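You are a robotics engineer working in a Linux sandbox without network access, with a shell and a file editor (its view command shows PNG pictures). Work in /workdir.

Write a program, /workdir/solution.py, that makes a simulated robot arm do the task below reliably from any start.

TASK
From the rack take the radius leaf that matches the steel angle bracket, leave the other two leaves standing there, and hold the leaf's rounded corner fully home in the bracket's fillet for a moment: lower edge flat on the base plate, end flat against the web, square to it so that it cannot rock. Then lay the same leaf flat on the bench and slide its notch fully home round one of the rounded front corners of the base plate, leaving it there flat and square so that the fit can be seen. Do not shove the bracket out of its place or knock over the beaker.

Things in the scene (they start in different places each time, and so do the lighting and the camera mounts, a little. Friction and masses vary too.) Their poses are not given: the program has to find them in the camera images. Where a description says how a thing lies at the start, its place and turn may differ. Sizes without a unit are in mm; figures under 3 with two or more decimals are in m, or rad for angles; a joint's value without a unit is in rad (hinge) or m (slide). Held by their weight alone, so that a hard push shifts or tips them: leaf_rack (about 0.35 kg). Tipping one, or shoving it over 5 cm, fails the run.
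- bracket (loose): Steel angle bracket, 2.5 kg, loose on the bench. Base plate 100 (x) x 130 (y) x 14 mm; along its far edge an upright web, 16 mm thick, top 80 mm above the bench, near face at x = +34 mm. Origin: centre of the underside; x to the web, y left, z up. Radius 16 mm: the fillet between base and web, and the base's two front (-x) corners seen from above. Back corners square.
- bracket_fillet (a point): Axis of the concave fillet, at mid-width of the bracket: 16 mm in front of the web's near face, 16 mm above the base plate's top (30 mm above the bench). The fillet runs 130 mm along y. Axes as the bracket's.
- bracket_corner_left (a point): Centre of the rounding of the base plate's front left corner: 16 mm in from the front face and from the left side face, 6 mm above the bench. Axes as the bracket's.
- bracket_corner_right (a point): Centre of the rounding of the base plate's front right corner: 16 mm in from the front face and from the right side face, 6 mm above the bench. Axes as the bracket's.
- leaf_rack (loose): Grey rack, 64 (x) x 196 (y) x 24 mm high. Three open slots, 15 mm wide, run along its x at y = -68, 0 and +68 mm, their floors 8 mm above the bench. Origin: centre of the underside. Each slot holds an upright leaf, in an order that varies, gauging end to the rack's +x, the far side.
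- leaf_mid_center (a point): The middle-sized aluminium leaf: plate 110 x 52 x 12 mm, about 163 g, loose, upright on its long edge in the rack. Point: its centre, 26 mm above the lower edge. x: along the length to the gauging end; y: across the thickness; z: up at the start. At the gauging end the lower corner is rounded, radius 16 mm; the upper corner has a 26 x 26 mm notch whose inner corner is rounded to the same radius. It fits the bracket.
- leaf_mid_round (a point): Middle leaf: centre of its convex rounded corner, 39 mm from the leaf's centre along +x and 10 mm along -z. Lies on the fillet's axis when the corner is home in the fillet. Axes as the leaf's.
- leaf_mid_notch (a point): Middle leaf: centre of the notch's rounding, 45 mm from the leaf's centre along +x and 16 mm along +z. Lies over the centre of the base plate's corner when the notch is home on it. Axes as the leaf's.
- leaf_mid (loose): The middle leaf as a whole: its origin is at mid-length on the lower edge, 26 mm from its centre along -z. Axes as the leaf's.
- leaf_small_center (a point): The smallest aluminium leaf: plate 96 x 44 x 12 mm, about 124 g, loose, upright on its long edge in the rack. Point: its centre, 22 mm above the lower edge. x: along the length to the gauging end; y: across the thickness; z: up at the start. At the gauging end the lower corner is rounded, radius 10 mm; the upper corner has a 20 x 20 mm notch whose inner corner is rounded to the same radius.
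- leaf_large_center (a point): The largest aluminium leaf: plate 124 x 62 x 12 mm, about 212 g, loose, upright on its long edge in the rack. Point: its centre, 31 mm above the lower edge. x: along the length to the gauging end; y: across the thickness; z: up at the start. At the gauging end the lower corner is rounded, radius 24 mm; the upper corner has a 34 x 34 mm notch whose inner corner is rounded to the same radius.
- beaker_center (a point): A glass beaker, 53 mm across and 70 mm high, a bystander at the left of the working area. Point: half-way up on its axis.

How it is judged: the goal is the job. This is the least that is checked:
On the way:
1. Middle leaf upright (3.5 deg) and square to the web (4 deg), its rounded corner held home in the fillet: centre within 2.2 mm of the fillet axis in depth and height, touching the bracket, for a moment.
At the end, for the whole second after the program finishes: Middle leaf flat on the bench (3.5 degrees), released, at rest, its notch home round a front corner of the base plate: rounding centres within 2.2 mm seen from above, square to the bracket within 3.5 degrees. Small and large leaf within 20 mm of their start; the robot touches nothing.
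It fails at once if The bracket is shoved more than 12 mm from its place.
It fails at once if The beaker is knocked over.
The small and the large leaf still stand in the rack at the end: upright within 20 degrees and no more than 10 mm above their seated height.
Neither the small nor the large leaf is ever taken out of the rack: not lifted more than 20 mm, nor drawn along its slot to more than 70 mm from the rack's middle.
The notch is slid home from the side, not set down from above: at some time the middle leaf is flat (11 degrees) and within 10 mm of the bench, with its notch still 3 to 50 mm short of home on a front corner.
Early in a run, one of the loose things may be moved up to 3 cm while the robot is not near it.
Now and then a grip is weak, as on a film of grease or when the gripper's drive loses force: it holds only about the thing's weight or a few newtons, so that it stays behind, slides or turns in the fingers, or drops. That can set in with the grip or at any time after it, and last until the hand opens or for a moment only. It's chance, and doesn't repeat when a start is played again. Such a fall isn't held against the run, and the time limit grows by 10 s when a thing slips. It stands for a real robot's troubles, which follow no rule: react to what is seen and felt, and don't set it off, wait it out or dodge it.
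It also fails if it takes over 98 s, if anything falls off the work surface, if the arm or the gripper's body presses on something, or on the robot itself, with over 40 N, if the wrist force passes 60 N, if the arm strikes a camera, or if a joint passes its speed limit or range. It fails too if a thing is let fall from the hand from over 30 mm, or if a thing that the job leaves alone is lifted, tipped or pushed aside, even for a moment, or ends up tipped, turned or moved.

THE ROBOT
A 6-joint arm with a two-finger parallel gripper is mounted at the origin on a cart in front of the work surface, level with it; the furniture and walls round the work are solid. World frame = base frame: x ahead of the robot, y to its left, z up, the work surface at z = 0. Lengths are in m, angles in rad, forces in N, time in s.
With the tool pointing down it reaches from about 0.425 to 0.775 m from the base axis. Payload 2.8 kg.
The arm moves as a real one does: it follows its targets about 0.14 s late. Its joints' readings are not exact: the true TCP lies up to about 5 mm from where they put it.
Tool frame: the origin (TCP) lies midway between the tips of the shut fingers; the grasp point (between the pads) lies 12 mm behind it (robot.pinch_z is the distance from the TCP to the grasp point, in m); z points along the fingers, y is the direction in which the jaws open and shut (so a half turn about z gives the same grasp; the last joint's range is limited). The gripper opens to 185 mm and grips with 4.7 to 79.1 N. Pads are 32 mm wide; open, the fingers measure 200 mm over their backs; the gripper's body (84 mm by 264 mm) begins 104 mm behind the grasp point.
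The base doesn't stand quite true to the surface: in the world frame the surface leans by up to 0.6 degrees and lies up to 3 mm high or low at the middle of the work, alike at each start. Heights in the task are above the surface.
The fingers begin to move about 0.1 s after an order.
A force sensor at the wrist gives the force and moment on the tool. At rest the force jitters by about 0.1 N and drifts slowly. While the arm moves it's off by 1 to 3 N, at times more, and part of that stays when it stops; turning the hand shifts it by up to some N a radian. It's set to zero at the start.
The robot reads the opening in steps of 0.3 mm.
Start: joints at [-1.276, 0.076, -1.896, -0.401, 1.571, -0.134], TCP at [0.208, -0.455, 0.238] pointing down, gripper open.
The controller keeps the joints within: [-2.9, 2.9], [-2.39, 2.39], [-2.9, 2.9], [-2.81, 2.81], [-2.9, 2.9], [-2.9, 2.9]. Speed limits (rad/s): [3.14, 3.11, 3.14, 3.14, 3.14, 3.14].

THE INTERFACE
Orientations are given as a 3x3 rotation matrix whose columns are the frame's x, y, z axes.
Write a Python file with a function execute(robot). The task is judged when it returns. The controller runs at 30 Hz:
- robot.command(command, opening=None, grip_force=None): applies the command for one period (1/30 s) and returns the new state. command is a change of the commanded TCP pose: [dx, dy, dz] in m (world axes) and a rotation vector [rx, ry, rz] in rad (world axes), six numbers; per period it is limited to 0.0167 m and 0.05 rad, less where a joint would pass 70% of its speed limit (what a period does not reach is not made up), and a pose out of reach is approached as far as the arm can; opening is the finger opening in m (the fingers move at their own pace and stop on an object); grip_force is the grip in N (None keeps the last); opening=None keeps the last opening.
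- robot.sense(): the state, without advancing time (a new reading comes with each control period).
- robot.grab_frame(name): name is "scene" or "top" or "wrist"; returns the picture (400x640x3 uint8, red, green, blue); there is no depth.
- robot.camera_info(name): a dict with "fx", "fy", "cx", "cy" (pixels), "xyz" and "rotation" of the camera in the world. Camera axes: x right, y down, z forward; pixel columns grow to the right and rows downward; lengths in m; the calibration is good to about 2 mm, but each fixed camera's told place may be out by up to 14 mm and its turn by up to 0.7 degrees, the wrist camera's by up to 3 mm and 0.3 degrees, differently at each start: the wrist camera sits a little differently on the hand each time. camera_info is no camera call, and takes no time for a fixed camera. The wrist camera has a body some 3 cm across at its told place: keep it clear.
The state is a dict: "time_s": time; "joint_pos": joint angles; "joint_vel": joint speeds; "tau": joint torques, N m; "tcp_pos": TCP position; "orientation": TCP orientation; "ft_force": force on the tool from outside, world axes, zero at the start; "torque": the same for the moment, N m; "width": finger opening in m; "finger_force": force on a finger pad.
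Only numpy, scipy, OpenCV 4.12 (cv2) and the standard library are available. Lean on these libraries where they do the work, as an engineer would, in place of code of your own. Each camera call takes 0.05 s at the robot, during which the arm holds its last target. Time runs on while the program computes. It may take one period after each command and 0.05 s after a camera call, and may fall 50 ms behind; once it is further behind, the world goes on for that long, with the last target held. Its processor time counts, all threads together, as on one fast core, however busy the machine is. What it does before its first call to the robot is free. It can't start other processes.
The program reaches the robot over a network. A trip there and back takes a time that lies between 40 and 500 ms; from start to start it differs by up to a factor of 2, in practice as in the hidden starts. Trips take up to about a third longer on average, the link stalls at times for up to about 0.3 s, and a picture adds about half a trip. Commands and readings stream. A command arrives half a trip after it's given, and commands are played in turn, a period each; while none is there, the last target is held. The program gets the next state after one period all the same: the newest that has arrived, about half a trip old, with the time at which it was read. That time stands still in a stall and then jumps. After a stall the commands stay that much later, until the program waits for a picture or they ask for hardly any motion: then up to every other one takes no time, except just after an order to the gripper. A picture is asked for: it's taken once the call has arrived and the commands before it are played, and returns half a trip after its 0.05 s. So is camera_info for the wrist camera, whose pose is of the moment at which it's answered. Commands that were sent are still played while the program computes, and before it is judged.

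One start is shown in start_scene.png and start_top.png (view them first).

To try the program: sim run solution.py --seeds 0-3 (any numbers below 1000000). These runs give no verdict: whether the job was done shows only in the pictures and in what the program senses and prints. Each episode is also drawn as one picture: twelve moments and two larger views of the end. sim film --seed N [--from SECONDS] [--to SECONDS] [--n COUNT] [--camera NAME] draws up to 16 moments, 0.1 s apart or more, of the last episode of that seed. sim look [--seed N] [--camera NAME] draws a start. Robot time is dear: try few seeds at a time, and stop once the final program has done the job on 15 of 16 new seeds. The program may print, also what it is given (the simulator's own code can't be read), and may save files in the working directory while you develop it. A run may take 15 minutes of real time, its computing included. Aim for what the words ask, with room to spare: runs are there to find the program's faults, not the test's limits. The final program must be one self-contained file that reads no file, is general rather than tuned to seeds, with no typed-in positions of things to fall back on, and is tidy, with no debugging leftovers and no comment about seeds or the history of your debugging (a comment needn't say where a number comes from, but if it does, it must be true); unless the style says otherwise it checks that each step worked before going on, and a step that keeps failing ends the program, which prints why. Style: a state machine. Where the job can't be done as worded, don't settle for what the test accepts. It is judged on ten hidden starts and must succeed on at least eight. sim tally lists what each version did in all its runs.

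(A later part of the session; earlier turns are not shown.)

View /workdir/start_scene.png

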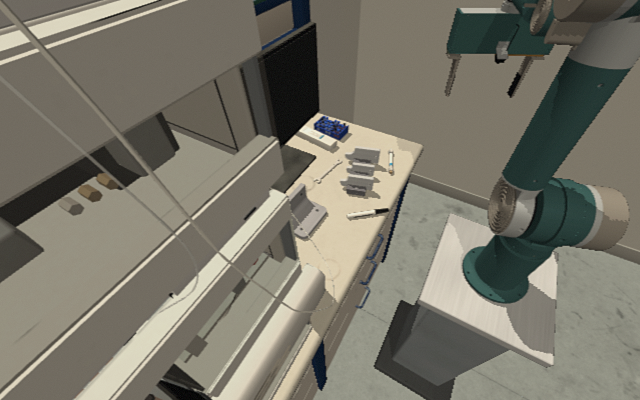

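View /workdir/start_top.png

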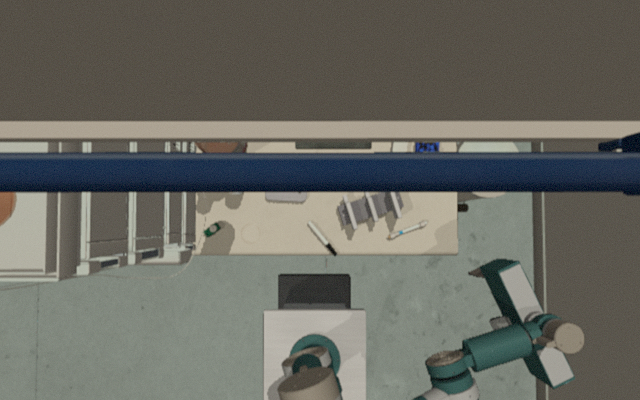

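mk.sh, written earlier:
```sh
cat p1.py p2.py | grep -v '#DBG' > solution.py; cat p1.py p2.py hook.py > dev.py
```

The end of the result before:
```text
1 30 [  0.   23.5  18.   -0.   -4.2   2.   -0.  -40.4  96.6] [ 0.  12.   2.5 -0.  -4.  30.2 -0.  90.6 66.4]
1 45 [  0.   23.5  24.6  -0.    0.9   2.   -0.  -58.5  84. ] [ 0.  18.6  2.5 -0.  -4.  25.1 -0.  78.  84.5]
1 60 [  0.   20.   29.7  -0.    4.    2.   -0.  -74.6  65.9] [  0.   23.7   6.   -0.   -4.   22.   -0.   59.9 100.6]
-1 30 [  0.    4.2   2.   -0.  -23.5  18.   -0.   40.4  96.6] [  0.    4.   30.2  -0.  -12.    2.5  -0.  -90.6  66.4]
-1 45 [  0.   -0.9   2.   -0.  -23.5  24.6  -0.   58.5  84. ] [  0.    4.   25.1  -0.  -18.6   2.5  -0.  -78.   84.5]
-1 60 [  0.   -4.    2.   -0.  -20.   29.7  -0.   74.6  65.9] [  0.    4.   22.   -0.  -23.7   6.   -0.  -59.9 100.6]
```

```bash
cd /workdir; sim run devA.py --seeds 12,15 | grep -v -e drawn -e corners;  sim run devB.py --seeds 14,16 | grep -v -e drawn -e corners
```

```text
seed 12: stopped at 37.20 s: the arm or the gripper's body pressed on something with over 40 N (37.2 s, 1.13 s of it while the program computed)
  peaks (forces smoothed over 0.04 s; joint_speed as a share of its limit): {'wrist_N': 43.93, 'joint_speed': 0.52}
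  printed:
    tag 381314
      0.0 s  survey
        [527.11 109.66  -3.19] -0.1 0.69 [ 530.6  -205.99   -4.21] 0.69 trip 0.33
      7.3 s  inspect_rack
        [ 529.5  -206.95   -0.35] 0.8 [ 519.67 -274.19   33.62]
     10.7 s  pick_upright
     13.0 s  inspect_bracket
     13.0 s  lay_down
       site [430. -33.   0.] 89.99999999999999 0.04
       touch down [ 7.16 25.64] [-0.39  0.72  2.94]
     21.8 s  find_leaf
       fits [([457.0, -33.0, 6.0], [-0.0, 1.0, 0.0], 90, 0.77), ([456.0, -33.0, 6.0], [0.0, -1.0, 0.0], 91, 0.55), ([456.0, -3.0, 6.0], [-0.0, -1.0, 0.0], 90, 0.48)]
       stand up 0.5773569886580632
     23.4 s  stand_up
       stand up 0.5773569886580632
       touch down [6.43 5.52] [-0.77  0.05  2.19]
seed 15: ran (86.48 s, 2.53 s of it while the program computed)
  peaks (forces smoothed over 0.04 s; joint_speed as a share of its limit): {'wrist_N': 19.4, 'joint_speed': 0.27}
  printed:
    tag 389045
      0.0 s  survey
        [490.49  35.58  -2.93] -33.0 0.74 [ 439.94 -311.35   -2.6 ] 0.72 trip 0.24
      6.9 s  inspect_rack
        [ 439.37 -313.5    -1.55] 0.79 [ 418.83 -378.05   32.71]
     10.6 s  pick_upright
     12.8 s  inspect_bracket
     12.8 s  lay_down
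       site [455. 218.   0.] 0.0 0.04
       touch down [ 5.54 27.11] [-0.59 -0.3   2.7 ]
     20.9 s  find_leaf
       fits [([455.0, 195.0, 6.0], [0.0, 1.0, 0.0], 0, 0.75), ([464.0, 195.0, 6.0], [0.0, 1.0, 0.0], 0, 0.59), ([464.0, 195.0, 6.0], [0.0, -1.0, 0.0], -1, 0.56)]
       stand up 2.051369279349776
     22.3 s  pick_flat
       touch down [3.88 0.13] [-3.76 -1.41  4.8 ]
     27.4 s  put_down
       touch down [3.31 2.45] [-0.87  0.26  3.76]
     31.8 s  find_leaf
       fits [([455.0, 194.0, 6.0], [0.0, 1.0, 0.0], 0, 0.74), ([464.0, 194.0, 6.0], [0.0, -1.0, 0.0], -1, 0.58), ([464.0, 194.0, 6.0], [-0.0, 1.0, 0.0], -1, 0.57)]
       stand up 2.0508619124760106
     33.0 s  pick_flat
       touch down [3.97 0.15] [-2.4  -0.74  3.97]
     38.3 s  put_down
       touch down [3.62 1.92] [-0.64 -0.04  3.38]
     42.8 s  find_leaf
       fits [([455.0, 194.0, 6.0], [0.0, 1.0, 0.0], 0, 0.74), ([464.0, 194.0, 6.0], [0.0, -1.0, 0.0], -1, 0.58), ([464.0, 194.0, 6.0], [-0.0, 1.0, 0.0], -1, 0.57)]
       stand up 2.0507502997533282
     44.1 s  pick_flat
       touch down [3.99 0.16] [-1.34 -0.5   2.46]
     49.1 s  put_down
       touch down [3.75 2.06] [-0.37  0.26  2.07]
     53.6 s  find_leaf
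       fits [([455.0, 194.0, 6.0], [0.0, 1.0, 0.0], 0, 0.72), ([464.0, 194.0, 6.0], [-0.0, 1.0, 0.0], -1, 0.57), ([464.0, 194.0, 6.0], [0.0, -1.0, 0.0], -1, 0.56)]
       stand up 2.050832233588376
     54.8 s  pick_flat
       touch down [4.03 0.13] [-2.38 -1.38  3.81]
     59.9 s  put_down
       touch down [3.76 1.99] [-0.37 -0.15  2.34]
     64.4 s  find_leaf
       fits [([456.0, 194.0, 6.0], [0.0, 1.0, 0.0], 0, 0.74), ([464.0, 194.0, 6.0], [0.0, -1.0, 0.0], -1, 0.59), ([456.0, 194.0, 6.0], [-0.0, -1.0, 0.0], 0, 0.57)]
       stand up 2.0508719288044577
     65.6 s  pick_flat
       touch down [3.97 0.15] [-2.14 -0.94  3.83]
     70.7 s  put_down
       touch down [-0.48  6.26] [-1.37 -0.63  4.28]
     74.2 s  find_leaf
       fits [([455.0, 194.0, 6.0], [0.0, 1.0, 0.0], 0, 0.75), ([464.0, 194.0, 6.0], [0.0, -1.0, 0.0], -1, 0.57), ([456.0, 194.0, 6.0], [-0.0, -1.0, 0.0], 0, 0.56)]
       stand up 2.0510465702468457
     75.5 s  pick_flat
       touch down [4.01 0.14] [-2.68 -1.1   3.54]
     80.5 s  put_down
       touch down [3.77 1.98] [-1.01  0.03  2.39]
    Giving up: the step 'find_leaf' keeps failing.
2 run
seed 14: ran (92.92 s, 2.32 s of it while the program computed)
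  peaks (forces smoothed over 0.04 s; joint_speed as a share of its limit): {'wrist_N': 18.65, 'joint_speed': 0.48}
  printed:
    tag 379727
      0.0 s  survey
        [471.23 152.61  -3.91] 19.7 0.73 [ 429.68 -328.69   -7.39] 0.69 trip 0.23
      6.7 s  inspect_rack
        [ 429.9  -328.01   -1.86] 0.71 [ 418.35 -394.92   32.36]
     10.4 s  pick_upright
     12.6 s  inspect_bracket
     14.4 s  the leaf has slipped out of the fingers
     14.4 s  find_leaf
       fits [([406.0, -162.0, 6.0], [-0.0, -1.0, 0.0], -15, 0.77), ([407.0, -162.0, 6.0], [0.0, 1.0, 0.0], -14, 0.62), ([421.0, -166.0, 6.0], [-0.0, -1.0, 0.0], -14, 0.54)]
     15.8 s  search_for_leaf
       bracket [469.47 153.11  -3.12] 20.3 0.92
       fits [([404.0, -161.0, 0.0], [0.0, -1.0, 0.0], -15, 0.71), ([404.0, -161.0, -0.0], [-0.0, -1.0, 0.1], -15, 0.7), ([404.0, -161.0, 3.0], [0.0, -1.0, -0.2], -15, 0.64)]
       stand up inf
     18.7 s  pick_flat
       touch down [ 0.91 -2.45] [-2.65  0.95  5.8 ]
     23.1 s  put_down
       touch down [-0.82  4.28] [-0.71 -0.24  2.04]
     28.8 s  find_leaf
       fits [([555.0, -182.0, 4.0], [0.0, -1.0, 0.0], 75, 0.67), ([554.0, -184.0, 4.0], [-0.0, 1.0, 0.0], 75, 0.52), ([590.0, -174.0, 24.0], [0.0, 0.0, 1.0], 74, 0.47)]
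       stand up 0.44013594442926435
     30.0 s  stand_up
       stand up 0.44013594442926435
       touch down [2.66 6.9 ] [-0.56  0.17  1.44]
       touch down [ 5.74 13.04] [-0.53  0.31  2.22]
     46.9 s  find_leaf
       fits [([515.0, -63.0, 24.0], [0.0, 0.0, 1.0], -45, 0.72), ([508.0, -55.0, 24.0], [0.0, 0.0, 1.0], -46, 0.6), ([527.0, -75.0, 24.0], [0.0, 0.0, 1.0], -46, 0.55)]
     50.5 s  pick_upright
     52.7 s  inspect_bracket
       in hand [0.25 0.13 5.08] 0.68 turned 0.8 0.68 29.8
        [469.67 153.13   0.75] 19.9 0.63
     55.5 s  gauge_fillet
       in hand [-0.08  0.09  4.59] 0.68 turned 0.5 0.67 29.8
       bracket [468.98 152.78   0.64] 19.7 0.61
       touch down [ 8.56 37.29] [-2.62 -0.78  8.58]
       push 5.707364993934604 [1.63 0.3 ]
     64.4 s  held in the fillet with 8.5 N on the web and 8.9 N on the plate
       short -0.843859404019022 0.65
     64.9 s  lay_down
       site [555.  -8.   0.] 59.99999999999999 0.25
       touch down [ 6.57 23.44] [-0.31  0.42  2.4 ]
     71.9 s  find_leaf
       fits [([535.0, 6.0, 7.0], [0.0, -1.0, 0.0], 60, 0.68), ([535.0, 6.0, 7.0], [-0.0, 1.0, 0.0], 60, 0.52), ([524.0, -14.0, 7.0], [-0.0, -1.0, 0.0], 60, 0.36)]
     73.4 s  pick_flat
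       touch down [4.63 0.12] [-4.24  0.19  4.63]
     78.7 s  slide_home
       in hand [-0.38 -0.84  0.55] 0.67 turned 0.6 0.66 30.0
       bracket [469.02 153.43   3.03] 19.7 0.75
       touch down [6.14 2.51] [ 0.43 -0.53  3.58]
       push 1.8303123570819395 [0.85 1.82 0.18]
       load [2.72 5.54 0.65]
     90.8 s  check_fit
       bracket [468.41 153.37   1.38] 19.7 0.72
       score 0.76
     91.4 s  the notch is 0.8 mm from home and 0.1 degrees out of square
seed 16: ran (93.39 s, 2.43 s of it while the program computed)
  peaks (forces smoothed over 0.04 s; joint_speed as a share of its limit): {'wrist_N': 15.74, 'joint_speed': 0.59}
  printed:
    tag 372502
      0.0 s  survey
        [514.68 -39.81  -3.18] 6.1 0.75 [ 397.14 -239.4    -5.11] 0.68 trip 0.26
      6.8 s  inspect_rack
        [ 397.85 -241.42   -1.7 ] 0.73 [ 399.29 -240.8    32.42]
     10.0 s  pick_upright
     12.3 s  inspect_bracket
       in hand [ 1.55 -0.02 -0.54] 0.17 turned 12.1 0.21 0.0
     14.5 s  the leaf has moved in the fingers
     14.5 s  put_down
     14.6 s  the leaf has slipped out of the fingers
     14.6 s  find_leaf
       fits [([445.0, -20.0, 6.0], [-0.0, 1.0, 0.0], 5, 0.44), ([445.0, -21.0, 6.0], [-0.0, -1.0, 0.0], 6, 0.42), ([450.0, -5.0, 26.0], [0.0, 0.0, 1.0], -8, 0.37)]
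     15.7 s  the leaf is not where it was expected
     15.7 s  search_for_leaf
       bracket [514.41 -38.66  -0.64] 6.2 0.73
       fits [([442.0, -22.0, 13.0], [0.2, -1.0, 0.1], 5, 0.63), ([442.0, -22.0, 6.0], [0.0, -1.0, 0.0], 5, 0.61), ([444.0, -23.0, 13.0], [0.1, -1.0, -0.0], 5, 0.55)]
     18.8 s  pick_askew
       touch down [14.66 14.09] [-0.45  0.02  2.25]
     28.0 s  put_down
       touch down None [0.1  0.1  1.52]
     33.5 s  find_leaf
       fits [([442.0, 93.0, 6.0], [-0.0, -1.0, 0.0], 0, 0.71), ([458.0, 93.0, 6.0], [-0.0, -1.0, 0.0], 0, 0.55), ([458.0, 93.0, 6.0], [0.0, 1.0, 0.0], 0, 0.53)]
       stand up 0.19499849272632847
     34.9 s  stand_up
       stand up 0.19499849272632847
       touch down [3.88 8.13] [-0.53 -0.2   1.91]
       touch down [-2.3  22.91] [0.05 0.97 1.69]
     48.6 s  find_leaf
       fits [([536.0, 193.0, 26.0], [0.0, 0.0, 1.0], -16, 0.88), ([548.0, 190.0, 26.0], [0.0, 0.0, 1.0], -16, 0.69), ([553.0, 188.0, 26.0], [0.0, 0.0, 1.0], -16, 0.66)]
     51.8 s  pick_upright
     54.1 s  inspect_bracket
       in hand [-0.29  0.15  4.54] 0.84 turned 7.0 0.79 29.9
        [513.85 -38.76   1.07] 6.0 0.71
     56.2 s  gauge_fillet
       in hand [-0.13  0.1   3.74] 0.82 turned 0.3 0.83 29.9
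       bracket [513.3  -38.43   0.44] 6.0 0.72
       touch down [ 8.13 37.64] [-1.84  0.35  8.81]
       push 5.649573435303253 [1.72 0.34]
     65.3 s  held in the fillet with 8.1 N on the web and 8.9 N on the plate
       short -1.1366118987152025 0.76
     65.8 s  lay_down
       site [ 505. -170.    0.] 29.999999999999996 0.1
       touch down [ 9.24 21.94] [-0.67  0.54  3.53]
     73.2 s  find_leaf
       fits [([517.0, -190.0, 7.0], [-0.0, 1.0, 0.0], 30, 0.7), ([517.0, -190.0, 7.0], [-0.0, -1.0, 0.0], 30, 0.52), ([510.0, -194.0, 7.0], [-0.0, -1.0, 0.0], 30, 0.51)]
     74.6 s  pick_flat
       touch down [ 6.24 -1.17] [-3.19  1.45  3.81]
     80.7 s  slide_home
       in hand [ 0.15  1.06 -0.83] 0.72 turned 0.6 0.73 32.7
       bracket [513.2  -38.23  -0.42] 6.5 0.76
       touch down [4.66 0.47] [0.08 0.55 2.36]
       push -0.6427283121264872 [0.38 1.43 0.09]
       load [ 0.25  1.02 -0.88]
       push 1.7803036378248045 [ 4.26 -1.21]
     91.2 s  check_fit
       bracket [514.7  -38.91  -2.31] 6.0 0.72
       score 0.56
     91.9 s  the notch is 2.0 mm from home and 0.0 degrees out of square
    Giving up: the fit is not close and there is no time to redo it.
2 run
```

```bash
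cd /workdir && cat mk.sh && wc -l p1.py p2.py && cat p2.py | head -420
```

```bash
cd /workdir && sed -n '421,1000p' p2.py
```

```bash
cd /workdir && cat p1.py
```

```text
cat p1.py p2.py | grep -v '#DBG' > solution.py; cat p1.py p2.py hook.py > dev.py
cat dev.py - > devA.py <<'F'
_ib = Job.inspect_bracket
def inspect_bracket(self):
    if not hasattr(self, 'inj'):
        self.inj = 1; self.level = 0.0; return self.lay_down
    return _ib(self)
Job.inspect_bracket = inspect_bracket
F
cat dev.py - > devB.py <<'F'
_st2 = Arm.step
_c = [0]
def _s2(self, change=np.zeros(6)):
    if self.held_width and self.target[2, 3] > 0.08 and np.hypot(*change[:2]) > 0.002:
        _c[0] += 1
        if _c[0] == 22:
            self.opening = 0.02
            for _ in range(6): _st2(self, change)
            self.opening = 0.0
    _st2(self, change)
Arm.step = _s2
F
  433 p1.py
  892 p2.py
 1325 total


# ---------------------------------------------------------------- room to work

def patch(x0, x1, y0, y1, z=0.0, spacing=7.0):
    """Points (m) that cover a level rectangle given in mm."""
    xs, ys = (np.linspace(a, b, int(np.ceil((b - a) / spacing)) + 1) for a, b in ((x0, x1), (y0, y1)))
    return np.array([(x, y, z) for x in xs for y in ys]) * MM


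HAND_HULL = np.vstack([patch(-42, 42, -132, 132, -116, 28), patch(-42, 42, -132, 132, -190, 90),
                       patch(62, 94, 8, 40, -195, 32), *(patch(-45, 45, -45, 45, z, 45) for z in (-330, -430))])
GAPS = ((2.5 * MM, 1.0), (7.5 * MM, 0.3), (15 * MM, 0.1), (30 * MM, 0.025))     # a gap and the cost of having less


def cells_of(points):
    index = np.round((points[..., :2] - GRID_ORIGIN) / CELL).astype(int)
    return np.clip(index[..., 0], 0, GRID[0] - 1), np.clip(index[..., 1], 0, GRID[1] - 1)


def grown(image, radius):
    size = 2 * round(radius / CELL) + 1
    return cv2.dilate(image.astype(np.float32), cv2.getStructuringElement(cv2.MORPH_ELLIPSE, (size, size)))


def height_map(solids):
    heights = np.zeros(GRID, np.float32)
    for shape, pose in solids:
        for corners in shape.corners():
            corners = apply(pose, corners)
            layer = np.zeros(GRID, np.float32)
            cv2.fillConvexPoly(layer, cv2.convexHull(np.stack(cells_of(corners)[::-1], axis=1).astype(np.int32)), 1.0)
            heights = np.maximum(heights, layer * corners[:, 2].max())
    return heights


class Room:
    """Maps of what stands on the bench. The costs take arrays of world points, (..., n, 3); 1 is a collision."""

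    def __init__(self, clutter, bracket, rack_parts):
        rack, angle = height_map(rack_parts), height_map([(BRACKET, bracket)])
        self.solid = np.maximum(rack, angle)
        fixtures = fixture_gap(GRID_XY) < 0
        beside_bracket = np.maximum(clutter * (grown(angle, 7.5 * MM) == 0), (rack > 0) | fixtures)
        self.floor = {spare_bracket: np.max([cost * grown(things, gap) for gap, cost in GAPS], axis=0)
                      for spare_bracket, things in ((True, beside_bracket), (False, np.maximum(beside_bracket, angle > 0)))}
        # Clutter on the left may be the beaker; the rest lies low.
        loose = (clutter > 0.4) * np.where(GRID_XY[..., 1] > 0.05, 72 * MM, 25 * MM)
        heights = np.max([rack, angle, loose, 0.1 * fixtures, 1.0 * (wall_gap(GRID_XY) < 0)], axis=0)
        self.heights = [grown(heights, gap) for gap, _ in GAPS]

    def floor_cost(self, points, spare_bracket=False):
        cost = self.floor[spare_bracket][cells_of(points)]
        return cost.max(axis=-1) + 8 * (cost ** 2).mean(axis=-1)

    def hand_cost(self, points):
        cells = cells_of(points)
        return 2 * np.max([cost * (points[..., 2] < heights[cells] + gap).any(axis=-1)
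                           for (gap, cost), heights in zip(GAPS, self.heights)], axis=0)

    def depth_in_solid(self, points):
        """How far the points lie below the top of the rack or the bracket, at most."""
        heights = self.solid[cells_of(points)]
        return float(np.max((heights - points[..., 2]) * (heights > 0)))

    def height_along(self, points, start, end):
        """The highest thing near the points (tool frame) while the tool goes straight from start to end."""
        way = difference(start, end)
        swept = np.array([apply(displaced(start, share * way), points) for share in np.linspace(0, 1, 30)])
        return min(float(self.heights[2][cells_of(swept)].max()), 0.1)


def reach_cost(position):
    return np.clip((0.43 - np.hypot(position[..., 0], position[..., 1])) / 0.11, 0, None) ** 3


def arm_cost(tools):
    """For tool poses (..., 4, 4): a leaning hand must not fold the wrist into the arm, nor the last joint run out."""
    wrist = tools[..., :2, 3] - 0.33 * tools[..., :2, 2]
    radius = np.linalg.norm(wrist, axis=-1)
    return np.clip((np.abs(radius - 0.57) - 0.17) / 0.06, 0, None) ** 2 + 10.0 * ~wrist_can_turn_to(tools)


def wrist_can_turn_to(tools):
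    wrist = tools[..., :2, 3] - 0.33 * tools[..., :2, 2]
    bearing = np.arctan2(wrist[..., 1], wrist[..., 0]) - 0.15       # the arm is set off from the first joint's axis
    return np.cos(np.arctan2(tools[..., 1, 0], tools[..., 0, 0]) - bearing) > np.cos(160 * DEG)


def kept_clear(tool):
    """The tool pose, drawn towards the middle of the bench if the hand would come near a tall fixture."""
    while wall_gap(apply(tool, HAND_HULL)).min() < 12 * MM:
        inward = np.array([0.45, -0.05]) - tool[:2, 3]
        if np.linalg.norm(inward) < 5 * MM:
            break
        tool = shift(*(4 * MM * inward / np.linalg.norm(inward))) @ tool
    return tool


def best_site(room, floor_points, tools, goal, half_range=90):
    """The cost and the pose of the freest site near the goal, for floor points and tool poses in the site's frame."""
    xy = GRID_XY[::5, ::5][(OPEN_BENCH & within(goal, 0.45))[::5, ::5]]
    distance = np.linalg.norm(xy - goal[:2, 3], axis=1)
    hand_points = np.vstack([apply(tool, HAND_HULL) for tool in tools])
    places = np.c_[xy, np.zeros(len(xy))]
    best = np.inf, None
    for angle in headings_round(0, half_range)[::5]:
        sites = np.tile(turn(z=angle), (len(xy), 1, 1))
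        sites[:, :3, 3] = places
        floor = places[:, None] + apply(turn(z=angle), floor_points)
        cost = (room.floor_cost(floor) + np.clip(1 - edge_gap(floor).min(axis=1) / (15 * MM), 0, None)
                + 3 * reach_cost(places) + np.max([arm_cost(sites @ tool) for tool in tools], axis=0)
                + 0.5 * distance + 0.03 * abs(angle - heading(goal)))
        shortlist = np.flatnonzero(cost < min(best[0], cost.min() + 1))
        if len(shortlist):
            cost = cost[shortlist] + room.hand_cost(places[shortlist, None] + apply(turn(z=angle), hand_points))
            if cost.min() < best[0]:
                best = cost.min(), sites[shortlist[cost.argmin()]]
    return best


# ---------------------------------------------------------------- the arm

PERIOD = 1 / 30
ARM_LAG = 0.14
FIRM, LIGHT = 30.0, 5.0     # grips: to carry the leaf, and to let it slide and turn until it is seated


class Failure(Exception):
    """The job cannot go on."""


class Dropped(Exception):
    """The fingers have lost the leaf."""


class Arm:
    """Smooth and guarded motions over a slow link."""

    def __init__(self, robot):
        self.robot = robot
        self.state = robot.sense()
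        self.target = self.pose()
        self.opening = self.force = None
        self.held_width = None      # while set, fingers that shut further raise Dropped
        self.trips = [0.3]
        self.stale = 0

    def pose(self):
        return make_pose(self.state["tcp_pos"], self.state["orientation"])

    def trip(self):
        return float(np.median(self.trips))

    def step(self, change=np.zeros(6)):
        before = self.state["time_s"]
        self.state = self.robot.command(change, opening=self.opening, grip_force=self.force)
        self.target = displaced(self.target, change)
        self.stale = self.stale + 1 if self.state["time_s"] == before else 0
        if self.held_width and self.state["width"] < self.held_width - 5 * MM:
            self.held_width = None
            raise Dropped

    def wait(self, seconds):
        """Hold still until the readings are `seconds` younger than the last command."""
        until = self.state["time_s"] + self.trip() + seconds
        while self.state["time_s"] < until:
            self.step()

    def picture(self):
        for _ in range(9):
            self.step()
        before = self.state["time_s"]
        rgb = self.robot.grab_frame("wrist")
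        self.state = self.robot.sense()
        self.trips.append((self.state["time_s"] - before) / 1.5)
        return rgb

    def synchronise(self):
        """At rest after a long move in free air, take the pose reached for the commanded one."""
        self.target = self.pose()

    def move(self, *poses, speed=0.4, blend=0.3):
        """Go through the poses in straight lines, rounding the corners between them."""
        changes = np.zeros((0, 6))
        overlap = 0
        for start, end in zip((self.target, *poses), poses):
            way = difference(start, end)
            length, tilt, spin = np.linalg.norm(way[:3]), np.linalg.norm(way[3:5]), abs(way[5])
            seconds = max(1.5 * np.linalg.norm([length / speed, tilt / 0.8, spin / 1.35]), np.sqrt(6 * length / 2.0))
            count = int(seconds / PERIOD) + 2
            share = np.linspace(0, 1, count + 1)
            first = len(changes) - min(overlap, int(blend * count))
            changes = np.vstack([changes, np.zeros((first + count - len(changes), 6))])
            changes[first:] += np.outer(np.diff(share ** 2 * (3 - 2 * share)), way)
            overlap = int(blend * count)
        for change in changes:
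            self.step(change)

    def force_at_rest(self):
        self.wait(1.5 * ARM_LAG)
        forces = []
        for _ in range(4):
            self.step()
            forces.append(self.state["ft_force"])
        return np.mean(forces, axis=0)

    def creep(self, direction, reach, overrun, felt):
        """Go slowly along `direction` until felt(force); return the pose at which that began, or None.

        The speed is such that the target goes about `overrun` further before the news can stop it.
        """
        stride = np.r_[direction, 0, 0, 0] * PERIOD * overrun / (self.trip() + ARM_LAG)
        end = self.target[:3, 3] @ direction + reach
        patience = int((self.trip() + 3 * ARM_LAG) / PERIOD)
        contact = None
        while patience:
            arrived = self.target[:3, 3] @ direction >= end
            self.step(np.zeros(6) if arrived or self.stale > 2 or contact is not None else stride)
            patience -= arrived
            if not felt(self.state["ft_force"]):
                contact = None
            elif contact is None:
                contact = self.pose()
            elif not self.stale:
                return contact
        return None

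    def ease_to(self, contact, direction, depth):
        """Put the target `depth` past a contact pose along the direction, leaving the other axes as they are."""
        excess = (self.target[:3, 3] - contact[:3, 3]) @ direction - depth
        self.step(np.r_[-excess * direction, 0, 0, 0])

    def grip(self, width):
        """Shut the fingers on something of the given width; say whether it is there and firmly held."""
        travel = max(self.state["width"] - width, 0)
        self.opening, self.force = 0.0, FIRM
        self.wait(0.3 + travel / 0.15)
        if abs(self.state["width"] - width) > 3 * MM or self.state["finger_force"] < FIRM / 2:
            return False
        self.held_width = width
        return True

    def release(self, opening):
        self.held_width = None
        travel = abs(opening - self.state["width"])
        self.opening = opening
        for _ in range(int((0.2 + travel / 0.15) / PERIOD)):
            self.step()
        self.force = FIRM


# ---------------------------------------------------------------- the job

SURVEY = ((0.48, -0.25), (0.44, -0.07), (0.51, 0.06), (0.46, 0.18))     # where the hand stops to view the bench
SURVEY_HEIGHT = 0.24
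LOOK_HEIGHT = 0.115
UPRIGHT_GRASP = shift(-3 * MM, 0, -2 * MM) @ DOWN       # the tool in the frame of the standing leaf
FLAT_GRASP = shift(-8 * MM, 0, 3.5 * MM) @ DOWN         # the tool in the frame of the spot where the leaf lies
FLAT_OPENING = 64 * MM
FINGERTIPS = np.vstack([patch(-18, 18, y, y + 12, spacing=4) for y in (-42, 30)])      # at that opening
CROWDED = 1.0                   # the cost above which there is no room for a manoeuvre
TIP_ANGLE = 21 * DEG            # well past the 13 degrees at which the standing leaf overbalances
LATEST_RETRY = 72.0             # after this time a loose fit cannot be redone within the time limit


def spot_of(leaf):
    """The level frame on the bench under a lying leaf, and which face is up."""
    face = 1 if leaf[2, 1] > 0 else -1
    return shift(*(leaf[:3, 3] - 6 * MM * UP)) @ turn(z=heading(leaf)), face


def at_height(pose, z):
    return shift(z=z - pose[2, 3]) @ pose


def tipped(site, face, angle):
    """The leaf standing at `site`, leant over on the long edge about which it is to be laid down."""
    return site @ shift(0, -face * 6 * MM, 0) @ turn(x=face * angle) @ shift(0, face * 6 * MM, 26 * MM)


def end_grasp(face, lean, side):
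    """The tool, in the lying leaf's frame, pinching the leaf's ends with one corner of each pad.

    It leans by `lean` towards the leaf's top edge; `side` picks one of the grasp's two half turns.
    """
    corner = shift(0, -face * 4 * MM, max(32 * np.cos(lean) - 23.5, -4) * MM)
    return corner @ turn(x=face * (lean - np.pi / 2)) @ shift(y=face * 16 * MM) @ turn(z=side * np.pi / 2) @ DOWN


class Corner:
    """One of the four ways in which the notch goes round a front corner, in the bracket's frame."""

    def __init__(self, side, angle, face, run_in):
        self.face = face
        self.run_in = run_in        # length of the slide, along each face of the notch
        self.centre = np.array([-34 * MM, side * 49 * MM, 6 * MM])
        self.notch = np.array([45 * MM, 0, 16 * MM])
        lying = turn(z=angle) @ flat(face)
        self.spot = shift(*(self.centre - apply(lying, self.notch))) @ turn(z=angle)
        self.start = shift(-run_in, side * run_in, 0) @ self.spot

    def error(self, bracket, leaf):
        """Distance between the rounding centres seen from above, and the angle out of square."""
        gap = apply(leaf, self.notch) - apply(bracket, self.centre)
        return np.linalg.norm(gap[:2]), abs(heading(inv(bracket @ self.spot) @ leaf))

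    def cost(self, room, bracket):
        footprint = np.vstack([patch(-55, 29, -26, 26), patch(29, 55, *sorted((0, self.face * 26))),
                               patch(-24, 8, -40, 40)])
        home, start = bracket @ self.spot, bracket @ self.start
        floor = np.vstack([apply(home, footprint), apply(start, footprint)])
        hand = np.vstack([apply(spot @ FLAT_GRASP, HAND_HULL) for spot in (home, start)])
        overhang = np.clip(-edge_gap(apply(home, footprint)).min() / (30 * MM), 0, 1)
        balance = np.clip(1 - edge_gap(home[:3, 3]) / (25 * MM), 0, None)
        return (room.floor_cost(floor, spare_bracket=True) + room.hand_cost(hand)
                + reach_cost((start @ FLAT_GRASP)[:3, 3]) + 0.15 * overhang + 2 * balance - 15 * self.run_in)


CORNERS = [Corner(side, angle, face, run_in) for run_in in (10 * MM, 5 * MM)
           for side, angle, face in ((1, 0, 1), (1, -np.pi / 2, -1), (-1, 0, -1), (-1, np.pi / 2, 1))]


class Job:
    """The state machine. Each state is a method that checks its own result and returns the next state.

    survey -> inspect_rack -> pick_upright -> inspect_bracket -> gauge_fillet -> lay_down -> find_leaf
    -> pick_flat -> slide_home -> check_fit. A slip leads, by way of put_down if the leaf is still held,
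    to find_leaf, which goes on according to how the leaf rests and what remains to be done.
    """

    VISITS = 6

    def __init__(self, robot):
        self.arm = Arm(robot)
        info = robot.camera_info("wrist")
        self.lens = np.array([[info["fx"], 0, info["cx"]], [0, info["fy"], info["cy"]], [0, 0, 1]])
        self.mount = inv(self.arm.pose()) @ make_pose(info["xyz"], info["rotation"])
        self.bracket = self.rack = self.leaves = self.clutter = self.room = self.corner = None
        self.level = 0.0            # height of the bench, as last measured
        self.leaf = None            # where the middle leaf was last known to be
        self.in_hand = None         # its pose in the tool frame while it is held
        self.fallen = False         # whether it got there by a fall
        self.fillet_checked = False

    def run(self):
        state, visits = self.survey, {}
        while state:
            name = state.__name__
            visits[name] = visits.get(name, 0) + 1
            if visits[name] > self.VISITS:
                raise Failure(f"the step '{name}' keeps failing")
            self.say(name)
            try:
                state = state()
            except Dropped:
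                self.say("the leaf has slipped out of the fingers")
                self.leaf, self.in_hand, self.fallen = self.arm.pose() @ self.in_hand, None, True
                state = self.find_leaf

    def say(self, text):
        print(f"{self.arm.state['time_s']:5.1f} s  {text}")

    # ---- shared actions

    def look(self):
        rgb = self.arm.picture()
        view = View(rgb, self.lens, self.arm.pose(), self.mount, self.arm.state["width"])
        if self.in_hand is not None:
            view.hand.append((LEAF, view.tool @ self.in_hand))
        return view

    def view_bench(self):
        self.arm.opening = 0.185
        self.arm.move(at_height(self.arm.target, max(SURVEY_HEIGHT - 0.05, self.arm.target[2, 3])))
        views = []
        for x, y in SURVEY:
            self.arm.move(*self.way_to(self.arm.target, shift(x, y, SURVEY_HEIGHT) @ DOWN), speed=0.5)
            views.append(self.look())
            self.arm.synchronise()
        return views

    def rack_parts(self):
        return [(RACK, self.rack), self.leaves[0], self.leaves[2]]

    def fixed_parts(self):
        return [(BRACKET, self.bracket), *self.rack_parts()]

    def map_room(self):
        self.room = Room(self.clutter, self.bracket, self.rack_parts())

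    def refit_bracket(self, view, merged=False):
        """Refine the bracket's pose from a close view; say whether it was there."""
        bracket, score = fit(BRACKET, self.bracket, [view], ON_BENCH, merged=merged)
        print("   bracket", bracket[:3, 3] / MM, round(heading(bracket) / DEG, 1), round(score, 2)) #DBG
        if score > 0.4:
            self.bracket = bracket
        return score > 0.4

    @staticmethod
    def way_to(start, goal):
        """Waypoints that keep the last joint within its range and the hand off the tall fixtures."""
        way = difference(start, goal)
        if abs(heading(goal) - heading(start)) > 170 * DEG:
            middle = shift(*(start[:3, 3] + way[:3] / 2)) @ turn(z=(heading(goal) + heading(start)) / 2) @ DOWN
            return [kept_clear(middle), goal]
        gaps = [wall_gap(apply(displaced(start, share * way), HAND_HULL)).min() for share in np.linspace(0, 1, 12)]
        if min(gaps) > min(gaps[0], gaps[-1], 12 * MM) - 2 * MM:
            return [goal]
        return [kept_clear(displaced(start, share * way)) for share in (0.25, 0.5, 0.75)] + [goal]

    def travel(self, goal, margin=16 * MM):
        """Rise, cross the bench just above whatever is in the way, and come down to the goal."""
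        if not wrist_can_turn_to(goal):
            raise Failure("the leaf lies so that the wrist cannot turn to it")
        start = self.arm.target
        half = max(self.arm.state["width"], self.arm.opening) / 2 / MM + 10
        points = patch(-17, 17, -half, half)
        if self.in_hand is not None:
            points = np.vstack([points, apply(self.in_hand, LEAF.edges[::8, 0])])
```

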